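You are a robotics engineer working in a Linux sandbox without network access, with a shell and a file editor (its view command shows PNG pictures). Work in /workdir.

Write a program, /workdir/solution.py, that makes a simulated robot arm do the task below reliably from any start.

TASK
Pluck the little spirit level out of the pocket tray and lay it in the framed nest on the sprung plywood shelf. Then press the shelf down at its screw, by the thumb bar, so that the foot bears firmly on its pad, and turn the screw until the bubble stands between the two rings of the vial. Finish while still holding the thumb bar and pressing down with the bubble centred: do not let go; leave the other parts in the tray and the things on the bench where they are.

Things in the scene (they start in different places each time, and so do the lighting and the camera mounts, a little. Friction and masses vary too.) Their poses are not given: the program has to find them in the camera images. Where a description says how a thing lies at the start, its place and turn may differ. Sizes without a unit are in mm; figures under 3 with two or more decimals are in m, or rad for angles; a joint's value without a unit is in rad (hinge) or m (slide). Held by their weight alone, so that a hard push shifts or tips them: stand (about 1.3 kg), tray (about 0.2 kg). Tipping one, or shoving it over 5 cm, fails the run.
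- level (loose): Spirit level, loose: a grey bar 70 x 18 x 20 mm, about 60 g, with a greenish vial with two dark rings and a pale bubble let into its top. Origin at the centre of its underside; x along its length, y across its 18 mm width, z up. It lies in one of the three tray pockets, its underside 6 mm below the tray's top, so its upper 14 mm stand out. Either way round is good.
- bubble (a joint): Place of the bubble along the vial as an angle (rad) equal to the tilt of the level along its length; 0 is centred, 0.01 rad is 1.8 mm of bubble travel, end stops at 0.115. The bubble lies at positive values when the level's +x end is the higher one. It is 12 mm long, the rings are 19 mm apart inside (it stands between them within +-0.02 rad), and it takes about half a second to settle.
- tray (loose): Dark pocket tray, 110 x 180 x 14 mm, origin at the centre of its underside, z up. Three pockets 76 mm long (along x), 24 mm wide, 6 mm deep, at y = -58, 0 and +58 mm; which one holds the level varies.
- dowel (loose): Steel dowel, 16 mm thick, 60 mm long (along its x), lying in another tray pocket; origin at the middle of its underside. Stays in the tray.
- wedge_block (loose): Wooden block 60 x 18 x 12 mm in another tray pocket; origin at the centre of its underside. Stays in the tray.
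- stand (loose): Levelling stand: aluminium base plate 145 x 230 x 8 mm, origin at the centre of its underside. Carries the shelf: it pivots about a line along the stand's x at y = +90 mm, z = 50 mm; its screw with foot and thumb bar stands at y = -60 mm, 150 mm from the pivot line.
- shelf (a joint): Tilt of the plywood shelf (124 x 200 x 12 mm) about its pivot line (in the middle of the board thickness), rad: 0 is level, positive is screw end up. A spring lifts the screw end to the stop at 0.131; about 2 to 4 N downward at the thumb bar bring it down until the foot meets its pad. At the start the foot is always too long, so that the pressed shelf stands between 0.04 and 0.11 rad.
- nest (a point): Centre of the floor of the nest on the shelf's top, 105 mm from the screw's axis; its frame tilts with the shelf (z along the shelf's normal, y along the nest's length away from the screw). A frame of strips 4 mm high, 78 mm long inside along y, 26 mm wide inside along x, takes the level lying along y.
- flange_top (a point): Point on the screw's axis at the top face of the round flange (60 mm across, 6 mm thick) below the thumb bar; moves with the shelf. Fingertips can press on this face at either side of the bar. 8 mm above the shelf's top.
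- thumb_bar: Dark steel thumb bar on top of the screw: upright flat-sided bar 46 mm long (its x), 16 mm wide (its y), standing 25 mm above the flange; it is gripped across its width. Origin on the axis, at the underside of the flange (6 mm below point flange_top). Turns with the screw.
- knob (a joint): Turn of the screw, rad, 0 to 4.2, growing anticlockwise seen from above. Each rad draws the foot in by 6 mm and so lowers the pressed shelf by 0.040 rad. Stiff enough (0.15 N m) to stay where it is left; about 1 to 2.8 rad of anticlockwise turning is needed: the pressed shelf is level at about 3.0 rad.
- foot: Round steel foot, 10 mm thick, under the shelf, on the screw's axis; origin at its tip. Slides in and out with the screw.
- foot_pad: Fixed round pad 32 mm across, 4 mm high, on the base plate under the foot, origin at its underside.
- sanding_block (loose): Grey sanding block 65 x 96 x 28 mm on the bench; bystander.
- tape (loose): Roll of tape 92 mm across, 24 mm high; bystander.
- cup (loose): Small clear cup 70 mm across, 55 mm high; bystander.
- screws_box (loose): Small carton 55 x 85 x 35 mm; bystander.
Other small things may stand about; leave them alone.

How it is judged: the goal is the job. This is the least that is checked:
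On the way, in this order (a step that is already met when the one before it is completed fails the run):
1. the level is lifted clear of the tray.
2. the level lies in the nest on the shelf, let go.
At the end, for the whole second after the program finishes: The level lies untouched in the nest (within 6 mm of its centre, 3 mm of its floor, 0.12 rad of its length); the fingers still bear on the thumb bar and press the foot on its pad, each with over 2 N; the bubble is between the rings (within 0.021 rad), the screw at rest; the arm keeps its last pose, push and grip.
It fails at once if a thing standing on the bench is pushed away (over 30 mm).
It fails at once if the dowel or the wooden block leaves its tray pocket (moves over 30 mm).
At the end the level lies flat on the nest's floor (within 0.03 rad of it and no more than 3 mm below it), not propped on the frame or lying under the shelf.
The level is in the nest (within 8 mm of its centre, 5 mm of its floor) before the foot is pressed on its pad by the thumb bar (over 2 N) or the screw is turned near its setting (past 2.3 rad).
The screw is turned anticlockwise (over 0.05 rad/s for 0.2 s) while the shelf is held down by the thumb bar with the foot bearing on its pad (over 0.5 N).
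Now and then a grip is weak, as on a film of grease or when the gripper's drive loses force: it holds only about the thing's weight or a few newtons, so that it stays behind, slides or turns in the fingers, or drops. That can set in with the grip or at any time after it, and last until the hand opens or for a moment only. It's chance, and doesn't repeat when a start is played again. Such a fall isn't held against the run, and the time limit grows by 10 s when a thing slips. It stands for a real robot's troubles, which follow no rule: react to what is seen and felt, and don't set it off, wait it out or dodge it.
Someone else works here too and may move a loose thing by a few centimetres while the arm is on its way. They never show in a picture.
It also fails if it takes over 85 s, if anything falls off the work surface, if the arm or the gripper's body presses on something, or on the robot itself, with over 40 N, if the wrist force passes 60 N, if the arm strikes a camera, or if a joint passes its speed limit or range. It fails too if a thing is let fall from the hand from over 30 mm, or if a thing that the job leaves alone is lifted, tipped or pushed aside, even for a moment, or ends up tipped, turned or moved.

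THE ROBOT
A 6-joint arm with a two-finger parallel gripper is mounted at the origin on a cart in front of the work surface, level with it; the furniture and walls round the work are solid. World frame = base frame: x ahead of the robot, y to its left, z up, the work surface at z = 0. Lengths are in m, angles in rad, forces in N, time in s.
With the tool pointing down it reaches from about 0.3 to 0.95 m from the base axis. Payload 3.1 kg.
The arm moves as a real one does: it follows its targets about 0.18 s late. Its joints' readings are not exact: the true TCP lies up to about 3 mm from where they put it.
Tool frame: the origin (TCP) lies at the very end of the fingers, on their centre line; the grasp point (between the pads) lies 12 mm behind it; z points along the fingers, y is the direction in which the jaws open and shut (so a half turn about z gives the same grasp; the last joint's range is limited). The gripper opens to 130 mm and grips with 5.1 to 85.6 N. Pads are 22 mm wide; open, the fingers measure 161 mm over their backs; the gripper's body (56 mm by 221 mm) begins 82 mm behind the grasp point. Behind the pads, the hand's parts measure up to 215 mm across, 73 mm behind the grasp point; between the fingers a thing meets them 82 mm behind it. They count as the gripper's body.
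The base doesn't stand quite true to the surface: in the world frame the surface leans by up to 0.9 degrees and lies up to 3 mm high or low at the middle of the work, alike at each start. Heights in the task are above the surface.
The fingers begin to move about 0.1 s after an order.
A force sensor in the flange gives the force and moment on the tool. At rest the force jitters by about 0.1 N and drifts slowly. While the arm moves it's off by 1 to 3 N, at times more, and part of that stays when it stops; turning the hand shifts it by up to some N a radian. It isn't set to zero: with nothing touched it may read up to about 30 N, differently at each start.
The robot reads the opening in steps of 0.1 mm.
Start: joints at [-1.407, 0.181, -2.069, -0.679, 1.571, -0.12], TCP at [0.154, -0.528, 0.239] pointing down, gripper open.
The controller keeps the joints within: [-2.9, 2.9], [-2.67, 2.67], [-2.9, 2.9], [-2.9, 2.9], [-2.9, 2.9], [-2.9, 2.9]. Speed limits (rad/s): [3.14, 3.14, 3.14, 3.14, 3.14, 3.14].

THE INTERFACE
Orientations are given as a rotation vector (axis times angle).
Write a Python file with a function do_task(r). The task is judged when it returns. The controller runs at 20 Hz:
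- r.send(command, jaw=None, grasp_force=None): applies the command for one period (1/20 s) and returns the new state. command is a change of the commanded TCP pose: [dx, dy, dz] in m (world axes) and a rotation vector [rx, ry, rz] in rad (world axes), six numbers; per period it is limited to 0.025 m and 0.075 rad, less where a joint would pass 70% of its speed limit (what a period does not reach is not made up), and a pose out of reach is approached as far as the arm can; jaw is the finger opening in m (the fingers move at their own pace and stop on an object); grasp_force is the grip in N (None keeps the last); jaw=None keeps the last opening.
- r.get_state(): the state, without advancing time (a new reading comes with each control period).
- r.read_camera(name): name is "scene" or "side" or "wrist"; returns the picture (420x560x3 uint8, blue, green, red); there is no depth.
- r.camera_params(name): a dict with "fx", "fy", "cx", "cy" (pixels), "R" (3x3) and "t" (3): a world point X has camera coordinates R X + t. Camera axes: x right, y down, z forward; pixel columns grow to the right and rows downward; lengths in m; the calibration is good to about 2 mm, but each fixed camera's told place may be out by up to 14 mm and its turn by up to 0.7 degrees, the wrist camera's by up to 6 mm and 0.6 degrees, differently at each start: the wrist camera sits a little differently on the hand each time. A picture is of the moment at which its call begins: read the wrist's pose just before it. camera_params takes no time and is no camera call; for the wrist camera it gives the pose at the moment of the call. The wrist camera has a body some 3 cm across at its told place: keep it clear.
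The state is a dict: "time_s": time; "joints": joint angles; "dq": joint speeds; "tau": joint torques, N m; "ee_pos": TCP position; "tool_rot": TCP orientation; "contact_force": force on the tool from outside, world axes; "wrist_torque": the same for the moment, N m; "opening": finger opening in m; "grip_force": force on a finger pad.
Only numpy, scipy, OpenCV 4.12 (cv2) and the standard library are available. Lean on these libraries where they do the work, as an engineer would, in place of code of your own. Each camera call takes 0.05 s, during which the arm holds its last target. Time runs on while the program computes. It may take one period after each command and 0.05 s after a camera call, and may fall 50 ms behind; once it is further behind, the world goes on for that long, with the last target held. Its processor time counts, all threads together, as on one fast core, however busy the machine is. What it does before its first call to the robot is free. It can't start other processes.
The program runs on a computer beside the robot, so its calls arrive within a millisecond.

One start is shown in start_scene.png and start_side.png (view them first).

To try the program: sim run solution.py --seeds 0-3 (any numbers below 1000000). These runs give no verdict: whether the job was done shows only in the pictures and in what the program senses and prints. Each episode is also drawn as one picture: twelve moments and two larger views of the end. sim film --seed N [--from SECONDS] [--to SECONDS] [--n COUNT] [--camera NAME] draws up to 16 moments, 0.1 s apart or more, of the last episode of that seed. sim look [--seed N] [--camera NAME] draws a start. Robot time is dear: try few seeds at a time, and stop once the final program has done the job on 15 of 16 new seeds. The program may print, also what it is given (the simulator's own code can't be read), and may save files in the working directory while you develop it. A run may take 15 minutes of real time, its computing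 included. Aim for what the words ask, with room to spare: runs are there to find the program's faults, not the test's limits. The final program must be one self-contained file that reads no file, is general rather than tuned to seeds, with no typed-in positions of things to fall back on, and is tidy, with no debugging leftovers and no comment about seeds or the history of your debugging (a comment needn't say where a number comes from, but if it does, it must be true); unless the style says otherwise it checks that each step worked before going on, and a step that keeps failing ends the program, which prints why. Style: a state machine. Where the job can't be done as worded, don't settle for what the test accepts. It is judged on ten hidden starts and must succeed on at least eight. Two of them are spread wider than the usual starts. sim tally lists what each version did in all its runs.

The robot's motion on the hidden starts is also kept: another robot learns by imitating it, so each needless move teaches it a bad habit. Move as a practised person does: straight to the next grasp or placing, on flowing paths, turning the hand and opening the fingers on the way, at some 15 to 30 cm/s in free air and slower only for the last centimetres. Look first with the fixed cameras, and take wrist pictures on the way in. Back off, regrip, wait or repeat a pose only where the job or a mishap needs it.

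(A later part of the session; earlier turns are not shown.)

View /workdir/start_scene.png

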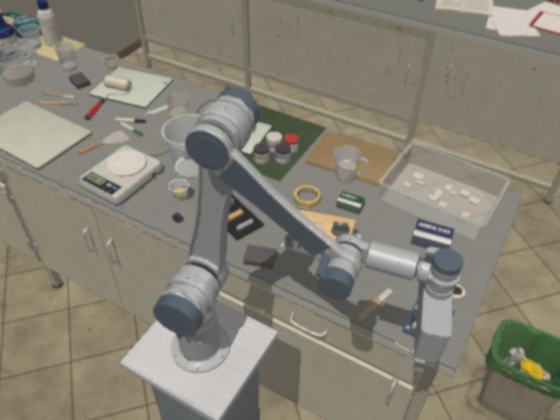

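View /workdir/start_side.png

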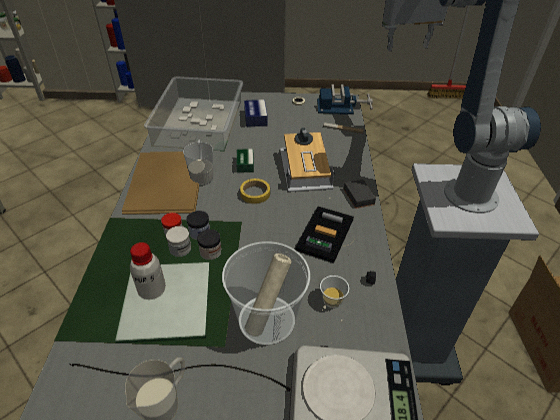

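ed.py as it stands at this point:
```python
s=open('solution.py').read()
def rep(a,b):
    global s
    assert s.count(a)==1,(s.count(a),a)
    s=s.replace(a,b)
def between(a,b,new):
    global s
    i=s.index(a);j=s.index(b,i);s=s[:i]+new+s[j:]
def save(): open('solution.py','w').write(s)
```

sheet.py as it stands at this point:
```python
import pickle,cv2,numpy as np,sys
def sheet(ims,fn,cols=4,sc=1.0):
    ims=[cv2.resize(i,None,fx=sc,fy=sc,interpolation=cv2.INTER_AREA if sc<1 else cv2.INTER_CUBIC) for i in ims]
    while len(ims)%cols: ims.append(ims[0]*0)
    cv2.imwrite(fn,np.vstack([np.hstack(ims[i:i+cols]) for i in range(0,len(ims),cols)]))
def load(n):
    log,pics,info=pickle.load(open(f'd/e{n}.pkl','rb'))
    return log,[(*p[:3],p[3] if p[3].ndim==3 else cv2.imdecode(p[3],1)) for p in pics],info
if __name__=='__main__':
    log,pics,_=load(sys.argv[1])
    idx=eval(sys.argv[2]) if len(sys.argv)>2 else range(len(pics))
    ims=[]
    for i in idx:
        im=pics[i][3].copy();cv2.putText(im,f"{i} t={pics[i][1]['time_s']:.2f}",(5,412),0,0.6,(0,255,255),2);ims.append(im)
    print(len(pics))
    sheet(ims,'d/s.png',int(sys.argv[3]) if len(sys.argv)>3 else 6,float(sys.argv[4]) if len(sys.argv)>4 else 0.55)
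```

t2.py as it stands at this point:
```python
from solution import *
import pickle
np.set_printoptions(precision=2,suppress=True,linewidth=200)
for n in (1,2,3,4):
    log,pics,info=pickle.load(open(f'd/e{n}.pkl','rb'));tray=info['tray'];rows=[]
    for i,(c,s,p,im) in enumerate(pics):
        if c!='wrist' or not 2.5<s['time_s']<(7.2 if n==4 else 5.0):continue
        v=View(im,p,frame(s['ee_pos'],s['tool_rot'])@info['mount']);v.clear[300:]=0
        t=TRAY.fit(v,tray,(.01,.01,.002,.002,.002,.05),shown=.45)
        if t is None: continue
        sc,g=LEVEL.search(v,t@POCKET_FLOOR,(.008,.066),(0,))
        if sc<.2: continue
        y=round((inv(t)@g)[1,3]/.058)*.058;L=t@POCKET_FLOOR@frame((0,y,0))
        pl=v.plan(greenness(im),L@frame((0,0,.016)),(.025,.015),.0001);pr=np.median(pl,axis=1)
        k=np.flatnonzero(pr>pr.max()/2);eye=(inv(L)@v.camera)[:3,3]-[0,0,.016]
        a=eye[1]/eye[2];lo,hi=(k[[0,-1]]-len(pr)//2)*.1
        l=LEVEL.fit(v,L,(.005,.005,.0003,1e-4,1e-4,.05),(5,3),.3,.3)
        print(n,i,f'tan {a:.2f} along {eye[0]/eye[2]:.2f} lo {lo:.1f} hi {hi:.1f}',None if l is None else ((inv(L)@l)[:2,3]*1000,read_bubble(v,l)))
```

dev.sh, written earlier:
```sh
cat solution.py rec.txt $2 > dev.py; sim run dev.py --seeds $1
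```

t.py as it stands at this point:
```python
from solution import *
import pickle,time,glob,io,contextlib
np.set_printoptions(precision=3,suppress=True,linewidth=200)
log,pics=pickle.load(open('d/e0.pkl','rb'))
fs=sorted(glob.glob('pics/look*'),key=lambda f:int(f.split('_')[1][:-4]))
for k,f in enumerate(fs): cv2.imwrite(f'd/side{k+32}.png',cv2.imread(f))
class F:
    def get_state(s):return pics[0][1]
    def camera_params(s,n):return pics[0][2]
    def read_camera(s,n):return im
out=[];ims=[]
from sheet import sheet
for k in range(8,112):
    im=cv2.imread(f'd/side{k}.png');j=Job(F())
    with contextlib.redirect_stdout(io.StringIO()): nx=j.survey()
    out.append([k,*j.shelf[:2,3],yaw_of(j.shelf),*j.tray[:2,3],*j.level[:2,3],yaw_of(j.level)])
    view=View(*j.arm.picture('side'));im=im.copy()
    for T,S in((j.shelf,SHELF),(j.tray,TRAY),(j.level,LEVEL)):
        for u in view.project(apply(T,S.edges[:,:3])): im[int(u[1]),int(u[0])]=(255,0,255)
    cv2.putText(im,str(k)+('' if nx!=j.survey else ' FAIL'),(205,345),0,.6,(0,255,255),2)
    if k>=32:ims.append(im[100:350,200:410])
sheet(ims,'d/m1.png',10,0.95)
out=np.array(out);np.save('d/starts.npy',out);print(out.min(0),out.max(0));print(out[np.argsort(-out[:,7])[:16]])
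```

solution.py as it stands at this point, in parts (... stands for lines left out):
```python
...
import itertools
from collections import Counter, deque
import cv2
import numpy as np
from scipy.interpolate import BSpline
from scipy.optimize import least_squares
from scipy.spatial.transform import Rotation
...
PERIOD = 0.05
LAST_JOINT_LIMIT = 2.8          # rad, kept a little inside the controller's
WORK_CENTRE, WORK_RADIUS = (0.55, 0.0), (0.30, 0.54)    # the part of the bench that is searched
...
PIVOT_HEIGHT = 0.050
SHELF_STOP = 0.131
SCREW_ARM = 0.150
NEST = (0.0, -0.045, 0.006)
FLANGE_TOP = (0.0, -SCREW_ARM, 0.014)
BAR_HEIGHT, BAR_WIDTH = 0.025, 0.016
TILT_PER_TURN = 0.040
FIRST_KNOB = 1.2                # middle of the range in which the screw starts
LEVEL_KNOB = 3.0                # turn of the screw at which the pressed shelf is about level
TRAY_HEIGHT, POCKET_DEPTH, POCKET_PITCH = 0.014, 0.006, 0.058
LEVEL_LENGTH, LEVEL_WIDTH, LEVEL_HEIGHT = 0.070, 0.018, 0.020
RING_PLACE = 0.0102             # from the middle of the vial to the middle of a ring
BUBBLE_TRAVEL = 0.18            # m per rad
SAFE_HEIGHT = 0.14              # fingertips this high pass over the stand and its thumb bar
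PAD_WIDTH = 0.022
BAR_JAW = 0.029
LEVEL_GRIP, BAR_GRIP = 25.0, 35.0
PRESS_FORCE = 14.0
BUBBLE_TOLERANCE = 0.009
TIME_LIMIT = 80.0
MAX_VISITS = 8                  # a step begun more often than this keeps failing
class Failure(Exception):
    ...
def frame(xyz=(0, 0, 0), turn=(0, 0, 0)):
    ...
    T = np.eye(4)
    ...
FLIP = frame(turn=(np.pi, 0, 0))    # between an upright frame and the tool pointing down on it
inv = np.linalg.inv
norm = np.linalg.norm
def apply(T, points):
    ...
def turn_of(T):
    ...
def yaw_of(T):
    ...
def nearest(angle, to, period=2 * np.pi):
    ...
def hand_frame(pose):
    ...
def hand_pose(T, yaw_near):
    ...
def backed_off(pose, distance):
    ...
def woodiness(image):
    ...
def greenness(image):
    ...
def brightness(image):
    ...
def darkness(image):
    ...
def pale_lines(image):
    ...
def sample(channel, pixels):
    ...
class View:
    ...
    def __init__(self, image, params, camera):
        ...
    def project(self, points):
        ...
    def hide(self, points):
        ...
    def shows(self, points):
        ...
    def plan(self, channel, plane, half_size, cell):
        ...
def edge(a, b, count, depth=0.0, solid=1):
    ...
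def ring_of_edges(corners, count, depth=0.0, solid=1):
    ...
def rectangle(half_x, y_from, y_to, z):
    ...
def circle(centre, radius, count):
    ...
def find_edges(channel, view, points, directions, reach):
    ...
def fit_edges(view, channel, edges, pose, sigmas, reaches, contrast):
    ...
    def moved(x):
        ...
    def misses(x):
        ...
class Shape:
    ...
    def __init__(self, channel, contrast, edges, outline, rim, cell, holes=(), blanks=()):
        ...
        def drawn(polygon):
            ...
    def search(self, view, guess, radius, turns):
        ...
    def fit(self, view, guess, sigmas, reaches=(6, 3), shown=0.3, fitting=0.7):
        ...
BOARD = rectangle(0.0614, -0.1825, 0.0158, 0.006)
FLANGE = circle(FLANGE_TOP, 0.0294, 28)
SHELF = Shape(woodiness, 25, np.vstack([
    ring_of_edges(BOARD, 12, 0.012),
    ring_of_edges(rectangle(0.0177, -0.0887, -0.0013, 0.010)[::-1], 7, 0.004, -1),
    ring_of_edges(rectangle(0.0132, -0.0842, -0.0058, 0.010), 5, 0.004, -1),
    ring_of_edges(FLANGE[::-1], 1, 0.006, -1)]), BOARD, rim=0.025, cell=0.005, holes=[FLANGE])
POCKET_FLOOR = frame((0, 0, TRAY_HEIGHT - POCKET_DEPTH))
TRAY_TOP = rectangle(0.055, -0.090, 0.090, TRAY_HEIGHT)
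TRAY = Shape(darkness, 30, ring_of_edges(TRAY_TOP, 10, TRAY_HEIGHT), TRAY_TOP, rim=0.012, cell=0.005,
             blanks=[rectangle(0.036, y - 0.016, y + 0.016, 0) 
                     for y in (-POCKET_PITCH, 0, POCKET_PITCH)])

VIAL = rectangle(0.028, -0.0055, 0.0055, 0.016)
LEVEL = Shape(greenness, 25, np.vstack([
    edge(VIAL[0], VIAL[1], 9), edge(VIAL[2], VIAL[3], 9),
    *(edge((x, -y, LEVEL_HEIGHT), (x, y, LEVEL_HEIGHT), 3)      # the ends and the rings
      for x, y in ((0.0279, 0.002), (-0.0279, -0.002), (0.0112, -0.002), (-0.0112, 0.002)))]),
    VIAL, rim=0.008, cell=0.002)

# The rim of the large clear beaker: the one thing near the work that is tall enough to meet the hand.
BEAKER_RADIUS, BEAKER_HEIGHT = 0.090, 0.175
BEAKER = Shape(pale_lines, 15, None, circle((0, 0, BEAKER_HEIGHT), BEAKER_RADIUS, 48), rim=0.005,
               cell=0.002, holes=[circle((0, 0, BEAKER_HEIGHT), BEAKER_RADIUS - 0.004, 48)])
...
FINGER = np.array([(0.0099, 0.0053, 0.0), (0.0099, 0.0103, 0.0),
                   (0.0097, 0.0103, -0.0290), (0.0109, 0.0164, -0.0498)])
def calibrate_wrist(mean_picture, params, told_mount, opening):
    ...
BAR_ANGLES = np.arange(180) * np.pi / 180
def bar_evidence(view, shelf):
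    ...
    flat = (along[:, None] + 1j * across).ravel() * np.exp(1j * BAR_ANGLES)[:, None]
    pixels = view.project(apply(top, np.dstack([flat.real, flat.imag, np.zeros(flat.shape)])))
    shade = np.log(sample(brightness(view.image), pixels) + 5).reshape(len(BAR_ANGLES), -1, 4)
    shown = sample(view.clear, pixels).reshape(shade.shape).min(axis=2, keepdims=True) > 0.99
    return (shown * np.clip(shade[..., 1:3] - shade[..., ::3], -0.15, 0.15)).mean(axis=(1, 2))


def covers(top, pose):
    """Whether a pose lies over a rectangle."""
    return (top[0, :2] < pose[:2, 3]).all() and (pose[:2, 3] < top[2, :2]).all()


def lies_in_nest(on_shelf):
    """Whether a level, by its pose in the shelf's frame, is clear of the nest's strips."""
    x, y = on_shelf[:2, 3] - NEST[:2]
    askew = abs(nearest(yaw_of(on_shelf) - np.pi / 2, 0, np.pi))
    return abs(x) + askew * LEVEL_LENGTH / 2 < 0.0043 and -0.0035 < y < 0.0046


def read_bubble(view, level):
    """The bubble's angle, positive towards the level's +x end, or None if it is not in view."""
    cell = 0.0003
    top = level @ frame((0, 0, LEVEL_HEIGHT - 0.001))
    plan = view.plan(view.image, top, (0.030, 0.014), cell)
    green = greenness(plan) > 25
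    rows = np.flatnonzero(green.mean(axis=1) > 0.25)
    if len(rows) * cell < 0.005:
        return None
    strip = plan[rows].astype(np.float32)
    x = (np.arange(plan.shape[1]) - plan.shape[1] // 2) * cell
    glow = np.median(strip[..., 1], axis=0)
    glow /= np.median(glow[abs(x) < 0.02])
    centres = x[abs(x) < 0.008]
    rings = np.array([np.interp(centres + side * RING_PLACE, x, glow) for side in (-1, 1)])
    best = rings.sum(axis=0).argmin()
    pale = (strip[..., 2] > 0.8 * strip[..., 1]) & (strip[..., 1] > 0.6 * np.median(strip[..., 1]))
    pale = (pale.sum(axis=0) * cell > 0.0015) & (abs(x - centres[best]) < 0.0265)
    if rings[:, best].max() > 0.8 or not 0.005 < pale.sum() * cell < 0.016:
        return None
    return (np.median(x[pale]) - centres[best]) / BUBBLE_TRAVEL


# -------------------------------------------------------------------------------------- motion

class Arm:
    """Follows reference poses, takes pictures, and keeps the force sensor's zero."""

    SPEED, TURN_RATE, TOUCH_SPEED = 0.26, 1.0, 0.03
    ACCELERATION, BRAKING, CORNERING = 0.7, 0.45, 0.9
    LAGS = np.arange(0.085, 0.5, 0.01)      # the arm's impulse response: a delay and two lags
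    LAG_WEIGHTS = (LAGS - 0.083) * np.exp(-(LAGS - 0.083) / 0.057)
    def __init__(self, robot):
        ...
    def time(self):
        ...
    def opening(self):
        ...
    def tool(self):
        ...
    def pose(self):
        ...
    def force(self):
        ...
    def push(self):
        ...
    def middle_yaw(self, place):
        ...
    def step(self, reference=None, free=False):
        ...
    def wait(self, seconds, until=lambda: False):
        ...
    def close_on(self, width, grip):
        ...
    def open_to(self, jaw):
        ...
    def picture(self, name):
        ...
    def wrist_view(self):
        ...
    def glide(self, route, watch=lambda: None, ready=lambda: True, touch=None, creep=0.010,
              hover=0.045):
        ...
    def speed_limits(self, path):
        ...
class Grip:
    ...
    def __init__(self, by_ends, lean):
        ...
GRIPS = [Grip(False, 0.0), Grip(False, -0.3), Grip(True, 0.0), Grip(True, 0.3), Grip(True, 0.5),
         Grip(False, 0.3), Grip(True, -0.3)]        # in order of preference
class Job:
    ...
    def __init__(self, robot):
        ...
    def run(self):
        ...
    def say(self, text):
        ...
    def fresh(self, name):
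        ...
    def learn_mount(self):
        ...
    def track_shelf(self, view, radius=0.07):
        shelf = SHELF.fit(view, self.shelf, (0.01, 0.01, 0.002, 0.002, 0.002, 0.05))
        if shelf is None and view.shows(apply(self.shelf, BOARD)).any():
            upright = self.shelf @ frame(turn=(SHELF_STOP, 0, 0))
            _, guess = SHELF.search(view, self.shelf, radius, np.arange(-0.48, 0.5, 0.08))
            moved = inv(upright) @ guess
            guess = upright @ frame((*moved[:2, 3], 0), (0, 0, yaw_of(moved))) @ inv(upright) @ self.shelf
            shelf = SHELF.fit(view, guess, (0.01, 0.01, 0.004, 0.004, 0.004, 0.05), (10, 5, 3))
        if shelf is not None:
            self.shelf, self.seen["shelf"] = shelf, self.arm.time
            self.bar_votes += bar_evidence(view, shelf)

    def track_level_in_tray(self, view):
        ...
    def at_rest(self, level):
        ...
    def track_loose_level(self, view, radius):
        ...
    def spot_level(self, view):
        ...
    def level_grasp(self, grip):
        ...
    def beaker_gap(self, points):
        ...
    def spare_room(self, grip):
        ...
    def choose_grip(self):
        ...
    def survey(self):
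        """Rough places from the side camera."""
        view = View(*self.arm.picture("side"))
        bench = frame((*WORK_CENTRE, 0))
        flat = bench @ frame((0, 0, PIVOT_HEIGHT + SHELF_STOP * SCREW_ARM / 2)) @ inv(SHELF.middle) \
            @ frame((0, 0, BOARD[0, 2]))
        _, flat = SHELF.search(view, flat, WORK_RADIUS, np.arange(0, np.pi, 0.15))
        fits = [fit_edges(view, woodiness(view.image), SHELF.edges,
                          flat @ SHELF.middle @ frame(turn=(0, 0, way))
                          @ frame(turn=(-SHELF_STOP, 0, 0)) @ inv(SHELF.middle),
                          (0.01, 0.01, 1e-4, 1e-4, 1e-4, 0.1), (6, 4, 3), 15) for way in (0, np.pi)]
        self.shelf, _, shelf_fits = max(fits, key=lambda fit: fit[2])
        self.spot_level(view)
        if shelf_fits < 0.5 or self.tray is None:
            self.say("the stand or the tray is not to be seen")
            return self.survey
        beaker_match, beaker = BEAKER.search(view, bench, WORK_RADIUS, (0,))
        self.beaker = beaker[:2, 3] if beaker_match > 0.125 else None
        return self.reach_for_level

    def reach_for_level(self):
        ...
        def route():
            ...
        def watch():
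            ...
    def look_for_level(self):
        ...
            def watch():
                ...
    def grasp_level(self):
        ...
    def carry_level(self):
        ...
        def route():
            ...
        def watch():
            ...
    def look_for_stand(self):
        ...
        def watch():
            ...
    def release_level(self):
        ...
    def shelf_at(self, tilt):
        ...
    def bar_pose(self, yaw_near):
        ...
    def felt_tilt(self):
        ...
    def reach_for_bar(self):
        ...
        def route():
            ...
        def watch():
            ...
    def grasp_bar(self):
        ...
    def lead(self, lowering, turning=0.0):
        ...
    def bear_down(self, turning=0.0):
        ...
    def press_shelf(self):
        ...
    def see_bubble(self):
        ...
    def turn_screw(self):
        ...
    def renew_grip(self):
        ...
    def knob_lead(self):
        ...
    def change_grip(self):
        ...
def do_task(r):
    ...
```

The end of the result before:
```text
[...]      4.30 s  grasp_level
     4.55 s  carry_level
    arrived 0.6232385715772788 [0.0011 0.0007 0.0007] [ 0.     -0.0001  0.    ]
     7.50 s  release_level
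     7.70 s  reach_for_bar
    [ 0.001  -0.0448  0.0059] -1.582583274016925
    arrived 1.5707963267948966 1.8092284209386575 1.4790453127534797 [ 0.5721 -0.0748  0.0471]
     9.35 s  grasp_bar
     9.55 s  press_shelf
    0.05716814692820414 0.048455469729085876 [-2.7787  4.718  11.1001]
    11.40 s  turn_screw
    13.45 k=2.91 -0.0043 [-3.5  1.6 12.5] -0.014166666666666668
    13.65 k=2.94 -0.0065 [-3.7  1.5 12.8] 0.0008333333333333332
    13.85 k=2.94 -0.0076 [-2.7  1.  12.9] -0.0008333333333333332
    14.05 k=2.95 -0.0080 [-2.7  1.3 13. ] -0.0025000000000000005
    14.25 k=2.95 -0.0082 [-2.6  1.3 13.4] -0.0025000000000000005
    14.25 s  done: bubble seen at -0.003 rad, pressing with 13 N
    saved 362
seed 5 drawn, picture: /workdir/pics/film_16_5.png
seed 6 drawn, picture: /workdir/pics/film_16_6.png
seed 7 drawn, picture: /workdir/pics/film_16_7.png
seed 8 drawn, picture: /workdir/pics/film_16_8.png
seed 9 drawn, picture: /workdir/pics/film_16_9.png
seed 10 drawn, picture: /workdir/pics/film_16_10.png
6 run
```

```bash
cd /workdir; python3 - <<'E'
from ed import *
between("def read_bubble(","# -------------------------------------------------------------------------------------- motion",'''def read_bubble(view, level):
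    """The bubble's angle, positive towards the level's +x end, or None if it is not in view."""
    cell = 0.0003
    plan = view.plan(view.image, level @ frame((0, 0, LEVEL_HEIGHT - 0.001)), (0.034, 0.014), cell)
    x = (np.arange(plan.shape[1]) - plan.shape[1] // 2) * cell
    green = cv2.morphologyEx(np.uint8(greenness(plan) > 22), cv2.MORPH_OPEN, np.ones((5, 5)))
    if not green.any():
        return None
    vial = cv2.fillConvexPoly(np.zeros_like(green), cv2.convexHull(cv2.findNonZero(green)), 1)
    vial = cv2.erode(vial, np.ones((7, 1))) > 0
    width = vial.sum(axis=0)
    usual = np.median(plan[..., 1][green > 0])
    glow = np.where(width > 0, (plan[..., 1] * vial).sum(axis=0) / np.maximum(width, 1) / usual, 1)
    middles = x[abs(x) < 0.008]
    rings = np.array([np.interp(middles + side * RING_PLACE, x, glow) for side in (-1, 1)])
    best = rings.sum(axis=0).argmin()
    if rings[:, best].max() > 0.8 or width[abs(x - middles[best]) < 0.012].min() * cell < 0.005:
        return None
    pale = vial & (plan[..., 2] > 0.8 * plan[..., 1]) & (plan[..., 1] > 0.6 * usual)
    bubble = x[(pale.sum(axis=0) * cell > 0.0015) & (abs(x - middles[best]) < 0.02)]
    if not 0.005 < len(bubble) * cell < 0.016:
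        return None
    return (np.mean(np.percentile(bubble, (10, 90))) - middles[best]) / BUBBLE_TRAVEL


''')
save()
E
cat > t2.py <<'E'
from solution import *
from sheet import *
np.set_printoptions(precision=2,suppress=True,linewidth=200)
ims=[]
for n in (347,467,942,748,464,362,3,4):
    log,pics,info=load(n);o=info['on_shelf']
    along = frame((*o[:2, 3], NEST[2]),(0, 0, nearest(yaw_of(o), -np.pi / 2, np.pi)))
    for c,s,p,im in pics[-8:]:
        tool=frame(s['ee_pos'],s['tool_rot']);v=View(im,p,tool@info['mount'])
        tilt=SHELF_STOP + ((inv(info['shelf']) @ tool)[2, 3] - FLANGE_TOP[2]) / SCREW_ARM
        L=info['shelf']@frame(turn=(SHELF_STOP-tilt,0,0))@along
        b=read_bubble(v,L);pl=v.plan(im,L@frame((0,0,.019)),(.034,.014),.0003)
        cv2.putText(pl,'None' if b is None else f'{b:.4f}',(5,88),0,.5,(0,255,255),1);ims.append(pl)
    d=[(hand_pose(frame(s['ee_pos'],s['tool_rot']),s['joints'][0]-s['joints'][5]),s) for s,_,_ in log if s['opening']>.025 and s['grip_force']<.3]
    A=np.array([[1,np.cos(p[5]),np.sin(p[5]),p[3],p[4]] for p,s in d]);F=np.array([s['contact_force'] for p,s in d])
    print(n,np.linalg.lstsq(A,F,rcond=None)[0].T.ravel(),'Fz sd',F[:,2].std().round(2))
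sheet(ims,'d/s.png',8,1.05)
E
python3 t2.py
```

View /workdir/d/s.png

```text
347 [   3.75   -3.23    0.28  -15.09  -41.06  -17.75    0.39   -3.8    -1.65   53.52   -1.37   -1.2     1.05  -19.73 -152.09] Fz sd 0.8
467 [  -8.34   -4.11   -3.21  -13.03 -105.35   11.2     3.6    -2.85  -15.55  -71.21    2.82   -1.19    0.73   -8.45 -139.97] Fz sd 0.77
942 [  1.     0.12  -2.24  -0.11   8.18 -15.11   1.23  -3.36  -7.13 -21.92   0.79  -0.84  -0.82   1.84  -4.77] Fz sd 0.71
748 [   3.29    4.16    4.66    9.18  -53.27    5.63   -5.31    3.65    9.45 -103.47    9.32    0.43   -0.48   -1.24  -23.08] Fz sd 0.63
464 [ -9.77   1.89  -2.97  15.12 -72.2   -2.77   2.19   2.57   5.04 -41.64  -8.08  -0.99   0.38  16.7  -71.23] Fz sd 0.64
362 [  4.39   0.71   0.97  -5.22   8.37  18.34  -0.51  -1.7    9.45  68.9   13.65  -1.96   1.2   -9.75 -73.37] Fz sd 0.73
3 [ -7.19   2.01  -3.12  -7.84 -90.39   0.08   2.54   3.     1.54  27.07   2.35  -0.28  -1.56  -9.85 -82.35] Fz sd 0.62
4 [-12.73   4.67  -2.77   0.27  -0.43   0.71   2.57   4.43   0.85   1.76  -2.65   0.97  -0.26  -5.43  -8.32] Fz sd 1.25
```

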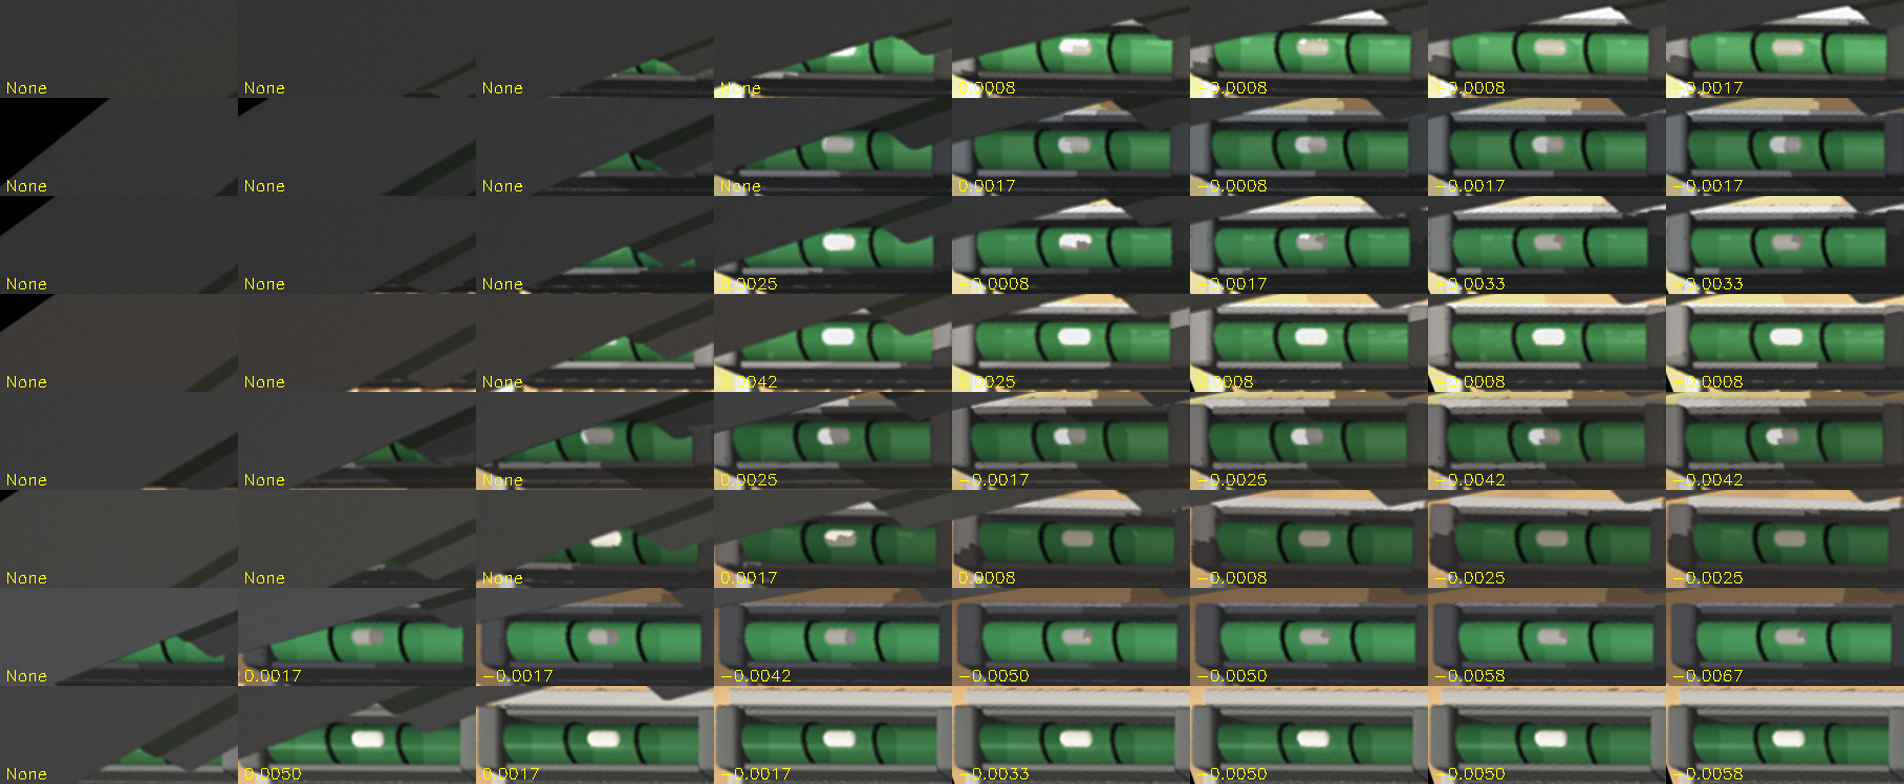

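```bash
cd /workdir; python3 - <<'E'
from ed import *
rep("LEVEL = Shape(greenness, 25,","LEVEL = Shape(greenness, 19,")
rep("greenness(plan) > 22","greenness(plan) > 16")
save()
E
cat > h1.txt <<'E'
def HOOK(q,job):
    st=dict(n=0,weak=False)
    def hook(c,jaw,f):
        if job.knob is not None and job.tilt<0.1 and job.knob>(2.0,2.85,9)[st['n']] and job.arm.jaw==0: st['n']+=1;st['weak']=True;print('WEAK',job.arm.time)
        if jaw: st['weak']=False
        return c,jaw,(5.1 if st['weak'] else f)
    q.hook=hook
E
cat > h2.txt <<'E'
def HOOK(q,job):
    orig=job.reach_for_bar;n=[0]
    def reach_for_bar():
        global LAST_JOINT_LIMIT
        n[0]+=1
        if n[0]==1:
            LAST_JOINT_LIMIT=0.3
            nx=orig();LAST_JOINT_LIMIT=2.8;return nx
        return orig()
    job.reach_for_bar=reach_for_bar
E
(echo "DELAYS=[0.3,1.2,1.5]"; cat drop.txt) > h.txt
(bash dev.sh 94 h1.txt; bash dev.sh 90 h2.txt; bash dev.sh 106 h.txt;  bash dev.sh 92 h.txt) | grep -v "k=2\.[5-8]"
```

```text
seed 94: ran (1.87 s, 0.17 s of it while the program computed)
  peaks (forces smoothed over 0.04 s; joint_speed as a share of its limit): {'wrist_N': 0.02, 'joint_speed': 0.0}
  printed:
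     0.00 s  survey
    spot 1.1339746713638306 True [0.46 0.3  0.  ] [0.4719 0.245  0.008 ] 0.3199999999999985
     0.00 s  the stand or the tray is not to be seen
     0.00 s  survey
    spot 1.1393895149230957 True [0.46 0.3  0.  ] [0.4719 0.245  0.008 ] 0.3199999999999985
     0.05 s  the stand or the tray is not to be seen
     0.05 s  survey
    spot 1.132968544960022 True [0.46 0.3  0.  ] [0.4719 0.245  0.008 ] 0.3199999999999985
     0.15 s  the stand or the tray is not to be seen
     0.15 s  survey
    spot 1.1386166214942932 True [0.46 0.3  0.  ] [0.4719 0.245  0.008 ] 0.3199999999999985
     0.20 s  the stand or the tray is not to be seen
     0.20 s  survey
    spot 1.136028230190277 True [0.46 0.3  0.  ] [0.4719 0.245  0.008 ] 0.3199999999999985
     0.30 s  the stand or the tray is not to be seen
     0.30 s  survey
    spot 1.1408682465553284 True [0.46 0.3  0.  ] [0.4719 0.245  0.008 ] 0.3199999999999985
     0.35 s  the stand or the tray is not to be seen
     0.35 s  survey
    spot 1.1386312246322632 True [0.46 0.3  0.  ] [0.4719 0.245  0.008 ] 0.3199999999999985
     0.40 s  the stand or the tray is not to be seen
     0.40 s  survey
    spot 1.1358994841575623 True [0.46 0.3  0.  ] [0.4719 0.245  0.008 ] 0.3199999999999985
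     0.52 s  the stand or the tray is not to be seen
    Traceback (most recent call last):
      File "/workdir/dev.py", line 1114, in do_task
        try: job.run()
             ~~~~~~~^^
      File "/workdir/dev.py", line 613, in run
        raise Failure(f"step {name} keeps failing")
    program.Failure: step survey keeps failing
    saved 311
1 run
seed 90: ran (25.39 s, 0.09 s of it while the program computed)
  peaks (forces smoothed over 0.04 s; joint_speed as a share of its limit): {'wrist_N': 16.06, 'joint_speed': 0.4}; upsets: ['stand was moved 30 mm at 1.8 s']
  printed:
     0.00 s  survey
    spot 1.0282485485076904 True [0.465 0.305 0.   ] [0.467  0.3054 0.008 ] 0.18999999999999861
     0.00 s  reach_for_level
    grip 0.0 0 0.002499999999999998 [0.606 0.478]
    arrived [ 0.0776 -0.011  -0.1795] [0.471  0.303  0.0077] [ 0.0003 -0.0002 -0.0012]
     4.95 s  grasp_level
     5.20 s  carry_level
    arrived 0.09420172525148253 [ 0.0004 -0.0002  0.0012] [0.0001 0.0001 0.    ]
     8.35 s  release_level
     8.55 s  reach_for_bar
    [ 0.0006 -0.0452  0.006 ] -1.5772046972792828
    arrived 1.1519173063162575 2.2640972108019177 1.8541022085955257 [ 0.5324 -0.0309  0.0475]
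    12.10 s  grasp_bar
    12.30 s  press_shelf
    0.0739233077473497 0.07253533944324059 [-4.0904  3.5396 10.5916]
    13.70 s  turn_screw
    15.10 s  change_grip
    15.45 s  reach_for_bar
    arrived 2.0943951023931953 2.094697705447149 1.289679833768631 [ 0.533  -0.0334  0.0466]
    19.50 s  grasp_bar
    19.70 s  press_shelf
    0.03622419590427219 0.030817765242209375 [-6.0878  1.4433 14.0675]
    21.70 s  turn_screw
    23.15 k=2.90 0.0006 [-3.3 -2.1 12.8] 0.002500000000000002
    23.35 k=2.93 -0.0016 [-3.8 -2.4 13.1] -1.2046690805394493e-18
    23.55 k=2.94 -0.0029 [-4.  -2.5 13.5] -0.0008333333333333332
    23.75 k=2.94 -0.0034 [-3.7 -2.5 13.4] -0.0024999999999999983
    23.95 k=2.94 -0.0034 [-3.7 -2.5 13.6] -0.0024999999999999983
    23.95 s  done: bubble seen at -0.003 rad, pressing with 14 N
    saved 535
seed 90 drawn, picture: /workdir/pics/film_18_90.png
1 run
seed 106: ran (22.22 s, 0.07 s of it while the program computed)
  peaks (forces smoothed over 0.04 s; joint_speed as a share of its limit): {'wrist_N': 18.1, 'joint_speed': 0.29}
  printed:
     0.00 s  survey
    spot 0.7896760702133179 True [0.54 0.25 0.  ] [0.5486 0.1946 0.008 ] 0.18999999999999861
     0.00 s  reach_for_level
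    grip 0.0 0 0.002499999999999998 [0.61  0.474]
    arrived [ 0.076  -0.0114 -0.1759] [0.5465 0.1971 0.0077] [ 0.0003  0.0001 -0.0007]
     4.70 s  grasp_level
     4.95 s  carry_level
    DROP 5.35 [0.5459 0.1889 0.0441 0.0007 0.004  0.0913]
    slip 5.5 0.0 (array([ 4.9581,  1.0755, -1.1293]), array([-0.0001, -0.1037, -0.0028]))
    lost 0.6471743111731859 [-0.0415  0.2262  0.0527] [ 0.005   0.0011 -0.0011]
     5.75 s  the level has slipped from the fingers
     5.75 s  look_for_level
     5.95 s  reach_for_level
    grip 5.95 0 0.00849259629352338 [0.61  0.474]
    arrived [ 0.076  -0.0114 -0.1759] [0.5482 0.1753 0.0135] [-0.0005 -0.0007 -0.0008]
     7.45 s  grasp_level
     7.70 s  carry_level
    slip 8.25 24.99776601791382 (array([3.7326, 0.4362, 2.0576]), array([-0.    , -0.0665,  0.0001]))
    DROP 8.95 [ 0.5719  0.0425  0.1143 -0.0226  0.0027 -0.8265]
    lost 0.27342718418151146 [-0.0131  0.0671  0.0608] [0.0037 0.0004 0.0021]
     9.30 s  the level has slipped from the fingers
     9.30 s  look_for_level
     9.70 s  reach_for_level
    grip 9.7 0 0.00033709689280207993 [0.61  0.474]
    arrived [ 0.076  -0.0114 -0.1759] [ 0.581   0.0059 -0.0017] [ 0.0006  0.0009 -0.0004]
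    11.15 s  grasp_level
    11.40 s  carry_level
    slip 11.95 24.999282360076904 (array([2.5452, 0.0927, 1.5224]), array([-0.    , -0.1073,  0.0048]))
    DROP 13.0 [ 0.5985 -0.0916  0.0703 -0.0075 -0.0061 -1.6002]
    arrived 0.4575456034413954 [0.0008 0.0005 0.0011] [0.0025 0.0001 0.0015]
    13.25 s  release_level
    13.50 s  reach_for_bar
    [ 0.0007 -0.044   0.006 ] -1.58165186368553
    arrived 0.7330382858376184 0.631435841275027 0.09956993172840706 [ 0.5989 -0.0515  0.047 ]
    15.35 s  grasp_bar
    15.55 s  press_shelf
    0.09067846856649527 0.0815682682411646 [-4.2055  4.8756 12.0161]
    17.05 s  turn_screw
    20.00 k=2.90 -0.0030 [-10.8   3.7  14.2] 0.003333333333333333
    20.20 k=2.93 -0.0053 [-10.7   2.9  14.1] 0.001666666666666667
    20.40 k=2.94 -0.0066 [-10.2   3.   13.4] 6.023345402697247e-19
    20.60 k=2.94 -0.0070 [-10.3   2.9  13.7] -0.0016666666666666657
    20.80 k=2.94 -0.0072 [-10.1   3.   13.6] -0.0016666666666666657
    20.80 s  done: bubble seen at -0.002 rad, pressing with 14 N
    saved 929
seed 106 drawn, picture: /workdir/pics/film_19_106.png
1 run
seed 92: ran (21.73 s, 0.08 s of it while the program computed)
  peaks (forces smoothed over 0.04 s; joint_speed as a share of its limit): {'wrist_N': 13.74, 'joint_speed': 0.29}
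  printed:
     0.00 s  survey
    spot 1.0587563514709473 True [0.545 0.15  0.   ] [0.5952 0.1808 0.008 ] -0.9500000000000005
     0.00 s  reach_for_level
    grip 0.0 0 0.002499999999999998 [0.624 0.466]
    arrived [ 0.0732 -0.0122 -0.1803] [0.5773 0.1895 0.007 ] [ 0.0008  0.0003 -0.0003]
     4.70 s  grasp_level
     4.95 s  carry_level
    DROP 5.35 [ 0.5767  0.1791  0.0443 -0.0076  0.0033 -0.9314]
    slip 5.5 0.0 (array([ 2.7617,  0.9742, -3.6642]), array([ 0.0001, -0.0638,  0.0056]))
    lost 1.310043083322413 [-0.0396  0.354   0.0711] [ 0.0028  0.001  -0.0037]
     5.75 s  the level has slipped from the fingers
     5.75 s  look_for_level
     6.35 s  reach_for_level
    grip 6.35 0 0.008501285274325917 [0.624 0.466]
    arrived [ 0.0732 -0.0122 -0.1803] [0.585  0.1481 0.0128] [ 0.0009  0.001  -0.0002]
     7.80 s  grasp_level
     8.05 s  carry_level
    DROP 9.3 [ 0.5812 -0.0447  0.1208 -0.0644  0.0127 -1.3595]
    lost 0.8309599173312061 [-0.0122  0.1163  0.0688] [0.     0.0001 0.    ]
     9.65 s  the level has slipped from the fingers
     9.65 s  look_for_level
    10.05 s  reach_for_level
    grip 10.05 0 0.04046424538637196 [0.624 0.466]
    arrived [ 0.0732 -0.0122 -0.1803] [ 0.5798 -0.1027 -0.0012] [ 0.0012  0.0007 -0.0007]
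    11.50 s  grasp_level
    11.75 s  carry_level
    DROP 13.35 [ 0.5596 -0.2561  0.0777 -0.1262  0.0134 -1.6938]
    touched 6.131646016485216 [ 0.0005 -0.      0.0013] [-0.0001  0.0002 -0.    ]
    13.75 s  release_level
    13.95 s  reach_for_bar
    [ 0.0006 -0.0444  0.006 ] -1.5751335904055752
    arrived 1.780235837034216 0.7274125813173535 2.5018483837598353 [ 0.5637 -0.2115  0.0444]
    15.70 s  grasp_bar
    15.90 s  press_shelf
    0.04879056651863136 0.04320017545372165 [-1.3988  3.3022 12.1976]
    17.75 s  turn_screw
    19.70 k=2.93 -0.0015 [-4.   4.  14.1] 0.0008333333333333356
    19.90 k=2.95 -0.0032 [-3.9  4.1 13.9] -0.0016666666666666674
    20.10 k=2.95 -0.0042 [-4.2  4.3 13.7] -0.003333333333333334
    20.30 k=2.95 -0.0043 [-3.7  3.9 13.4] -0.003333333333333334
    20.30 s  done: bubble seen at -0.003 rad, pressing with 13 N
    saved 856
seed 92 drawn, picture: /workdir/pics/film_20_92.png
1 run
```

```bash
cd /workdir; cat > t2.py <<'E'
from solution import *
from sheet import *
log,pics,info=load(311);p=pics[0][2];T=np.eye(4);T[:3,:3]=p['R'];T[:3,3]=p['t']
v=View(pics[0][3],p,inv(T));im=cv2.resize(v.image,None,fx=4,fy=4,interpolation=cv2.INTER_CUBIC)
for u in v.project(apply(info['shelf'],SHELF.edges[:,:3])): cv2.circle(im,tuple((u*4+1.5).astype(int)),1,(255,0,255),-1)
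w=cv2.cvtColor(cv2.resize(np.uint8(np.clip(woodiness(v.image)*2,0,255)),None,fx=4,fy=4),8)
ims=[im[440:860,900:1460],w[440:860,900:1460]]
log,pics,info=load(929)
ims+=[cv2.resize(p[3][160:370,160:440],None,fx=2,fy=2) for p in pics if 7.7<p[1]['time_s']<8.7 or 11.4<p[1]['time_s']<12.4]
sheet(ims,'d/s.png',4,.85)
E
python3 t2.py
```

View /workdir/d/s.png

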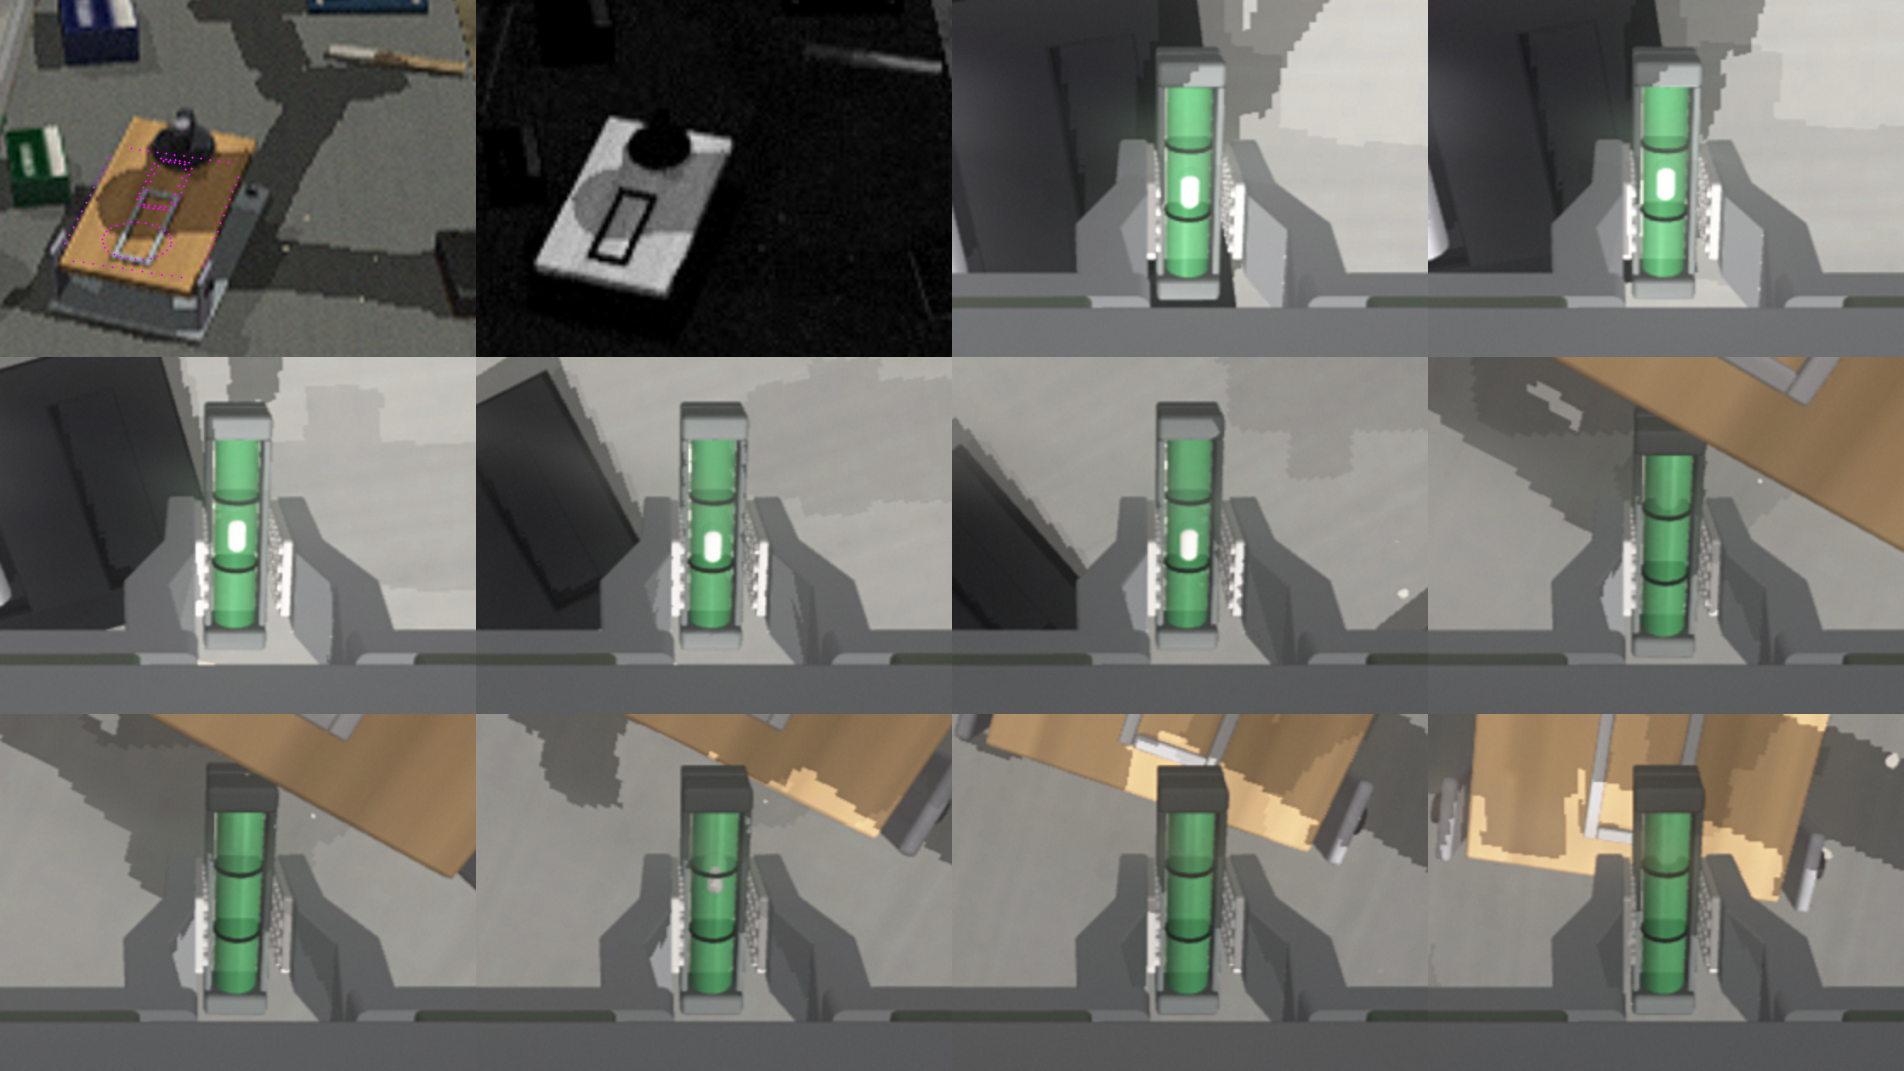

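```bash
cd /workdir; python3 - <<'E'
from ed import *
rep("def covers(top",'''def match_shelf(view, guess, radius):
    """Best match of the shelf near a guess, with the stand kept upright on the bench."""
    _, found = SHELF.search(view, guess, radius, np.arange(-0.48, 0.5, 0.06))
    upright = guess @ frame(turn=(SHELF_STOP, 0, 0))
    moved = inv(upright) @ found
    return upright @ frame((*moved[:2, 3], 0), (0, 0, yaw_of(moved))) @ inv(upright) @ guess


def covers(top''')
between("            upright = self.shelf @ frame(turn=(SHELF_STOP","        if shelf is not None:",'''            shelf = SHELF.fit(view, match_shelf(view, self.shelf, radius),
                              (0.01, 0.01, 0.004, 0.004, 0.004, 0.05), (10, 5, 3))
''')
between("        flat = bench @","        self.spot_level(view)",'''        raised = frame((0, 0, PIVOT_HEIGHT + SHELF_STOP * SCREW_ARM / 2))
        _, flat = SHELF.search(view, bench @ raised, WORK_RADIUS, np.arange(0, 2 * np.pi, 0.2))
        fits = []
        for way in (0, np.pi):
            guess = flat @ SHELF.middle @ frame(turn=(0, 0, way)) @ inv(SHELF.middle) @ inv(raised)
            guess = match_shelf(view, guess @ frame((0, 0, PIVOT_HEIGHT), (-SHELF_STOP, 0, 0)), 0.05)
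            fits.append(fit_edges(view, woodiness(view.image), SHELF.edges, guess,
                                  (0.01, 0.01, 1e-4, 1e-4, 1e-4, 0.1), (4, 3), 15))
        self.shelf, _, shelf_fits = max(fits, key=lambda fit: fit[2])
        print("fits", [fit[2] for fit in fits])
''')
rep("shelf_fits < 0.5","shelf_fits < 0.4")
save()
E
cat > t2.py <<'E'
from solution import *
from sheet import *
import io,contextlib,time
np.set_printoptions(precision=3,suppress=True,linewidth=200)
log,pics=pickle.load(open('d/e0.pkl','rb'))
class F:
    def get_state(s):return pics[0][1]
    def camera_params(s,n):return pics[0][2]
    def read_camera(s,n):return im
o=[]
for k in list(range(8,112))+[999]:
    im=cv2.imread(f'd/side{k}.png') if k<999 else load(311)[1][0][3];j=Job(F());f=io.StringIO();t=time.time()
    with contextlib.redirect_stdout(f): j.survey()
    fits=eval(f.getvalue().split('\n')[0][5:]);o.append([k,max(fits),min(fits),yaw_of(j.shelf),j.shelf[2,3],j.level_spotted,j.tray_match,j.tray[0,3],time.time()-t])
o=np.array(o);print(o.min(0),o.max(0),o[-1],o[o[:,5]==0],sep='\n')
E
python3 t2.py;  bash dev.sh 94 h1.txt
```

```text
[ 8.     0.774  0.476 -0.317  0.05   0.     0.334  0.375  0.094]
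[999.      0.911   0.629   0.437   0.051   1.      1.217   0.8     0.137]
[999.      0.887   0.589  -0.256   0.051   1.      1.011   0.44    0.105]
[[ 22.      0.879   0.516   0.162   0.05    0.      0.54    0.56    0.112]
 [ 86.      0.903   0.54   -0.053   0.05    0.      0.352   0.505   0.095]
 [110.      0.903   0.476   0.047   0.05    0.      0.334   0.8     0.112]]
seed 94: ran (22.28 s, 0.13 s of it while the program computed)
  peaks (forces smoothed over 0.04 s; joint_speed as a share of its limit): {'wrist_N': 19.6, 'joint_speed': 0.31}; upsets: ['stand was moved 22 mm at 6.6 s']
  printed:
     0.00 s  survey
    fits [np.float64(0.7903225806451613), np.float64(0.49193548387096775)]
    spot 1.1339746713638306 True [0.46 0.3  0.  ] [0.4719 0.245  0.008 ] 0.3199999999999985
     0.00 s  reach_for_level
    grip 0.0 0 0.002499999999999998 [0.62  0.488]
    arrived [ 0.0775 -0.0104 -0.1806] [0.46   0.2247 0.0075] [-0.0008 -0.0004 -0.0001]
     4.82 s  grasp_level
     5.07 s  carry_level
    slip 6.2167 5.714158862829208 (array([3.276 , 0.2491, 2.5397]), array([-0.    , -0.0606,  0.0021]))
    touched 13.598071027508931 [0.0036 0.0007 0.0081] [0.0033 0.0002 0.0025]
     8.17 s  release_level
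     8.37 s  reach_for_bar
    [ 0.0037 -0.0403  0.0067] -1.5729611602633018
    astray 1.6580627893946132 0.23108898991773352 -0.6481289987809439 [0.661  0.0285 0.0473]
     8.57 s  the level does not lie in the nest
     8.57 s  look_for_level
     8.77 s  reach_for_level
    grip 8.7667 0 0.00851982857544336 [0.62  0.488]
    arrived [ 0.0775 -0.0104 -0.1806] [ 0.6523 -0.01    0.0584] [-0.0002 -0.0002 -0.0009]
     9.87 s  grasp_level
    10.12 s  carry_level
    arrived 1.4770854985319315 [ 0.0003 -0.0001  0.0009] [ 0.0003 -0.0001  0.0011]
    11.57 s  release_level
    11.77 s  reach_for_bar
    [ 0.0004 -0.0441  0.006 ] -1.5812405247958592
    arrived 1.6580627893946132 1.4443177446169637 1.88647452057833 [0.6609 0.0287 0.0472]
    13.62 s  grasp_bar
    13.82 s  press_shelf
    0.05367748842421548 0.05530856767569886 [-2.4443  3.8427 12.7529]
    15.37 s  turn_screw
    WEAK 15.8667
    15.92 s  renew_grip
    15.92 s  weak grip: 14 N at 16 mm
    16.32 s  grasp_bar
    16.52 s  press_shelf
    0.04477784703948702 0.04053766424011487 [-2.5885  0.9869 17.2201]
    16.72 s  turn_screw
    17.67 k=2.61 0.0211 [-0.9  0.7  8.4] None
    17.87 k=2.72 0.0153 [-0.7  0.2  9.1] None
    18.07 k=2.81 0.0106 [-0.9  0.4  8.9] None
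    WEAK 18.1667
    18.22 s  renew_grip
    18.22 s  weak grip: 8 N at 16 mm
    18.62 s  grasp_bar
    18.82 s  press_shelf
    0.009554201283984654 0.005489431173749004 [-2.1354  0.4255 13.6755]
    19.02 s  turn_screw
    19.07 k=2.77 0.0057 [-1.6 -1.5 13.5] None
    19.27 k=2.83 0.0056 [-1.3  0.  13.2] None
    19.47 k=2.89 0.0047 [ 0.1 -0.2 10.2] None
    19.67 k=2.93 0.0040 [ 1.4 -1.6  5.8] 0.0008333333333333356
    19.87 k=2.93 0.0027 [ 0.3 -1.1  5.9] 0.0
    20.07 k=2.95 0.0020 [-0.  -1.   6.9] -0.0008333333333333308
    20.27 k=2.96 0.0010 [-0.4 -0.8  7.7] -0.0016666666666666663
    20.47 k=2.96 0.0002 [-1.5 -0.3  8.7] -0.002499999999999997
    20.67 k=2.96 -0.0002 [-1.8 -0.2  9.3] -0.0033333333333333327
    20.87 k=2.96 -0.0006 [-2.3  0.  10. ] -0.0033333333333333327
    20.87 s  done: bubble seen at -0.003 rad, pressing with 10 N
    saved 213
seed 94 drawn, picture: /workdir/pics/film_21_94.png
1 run
```

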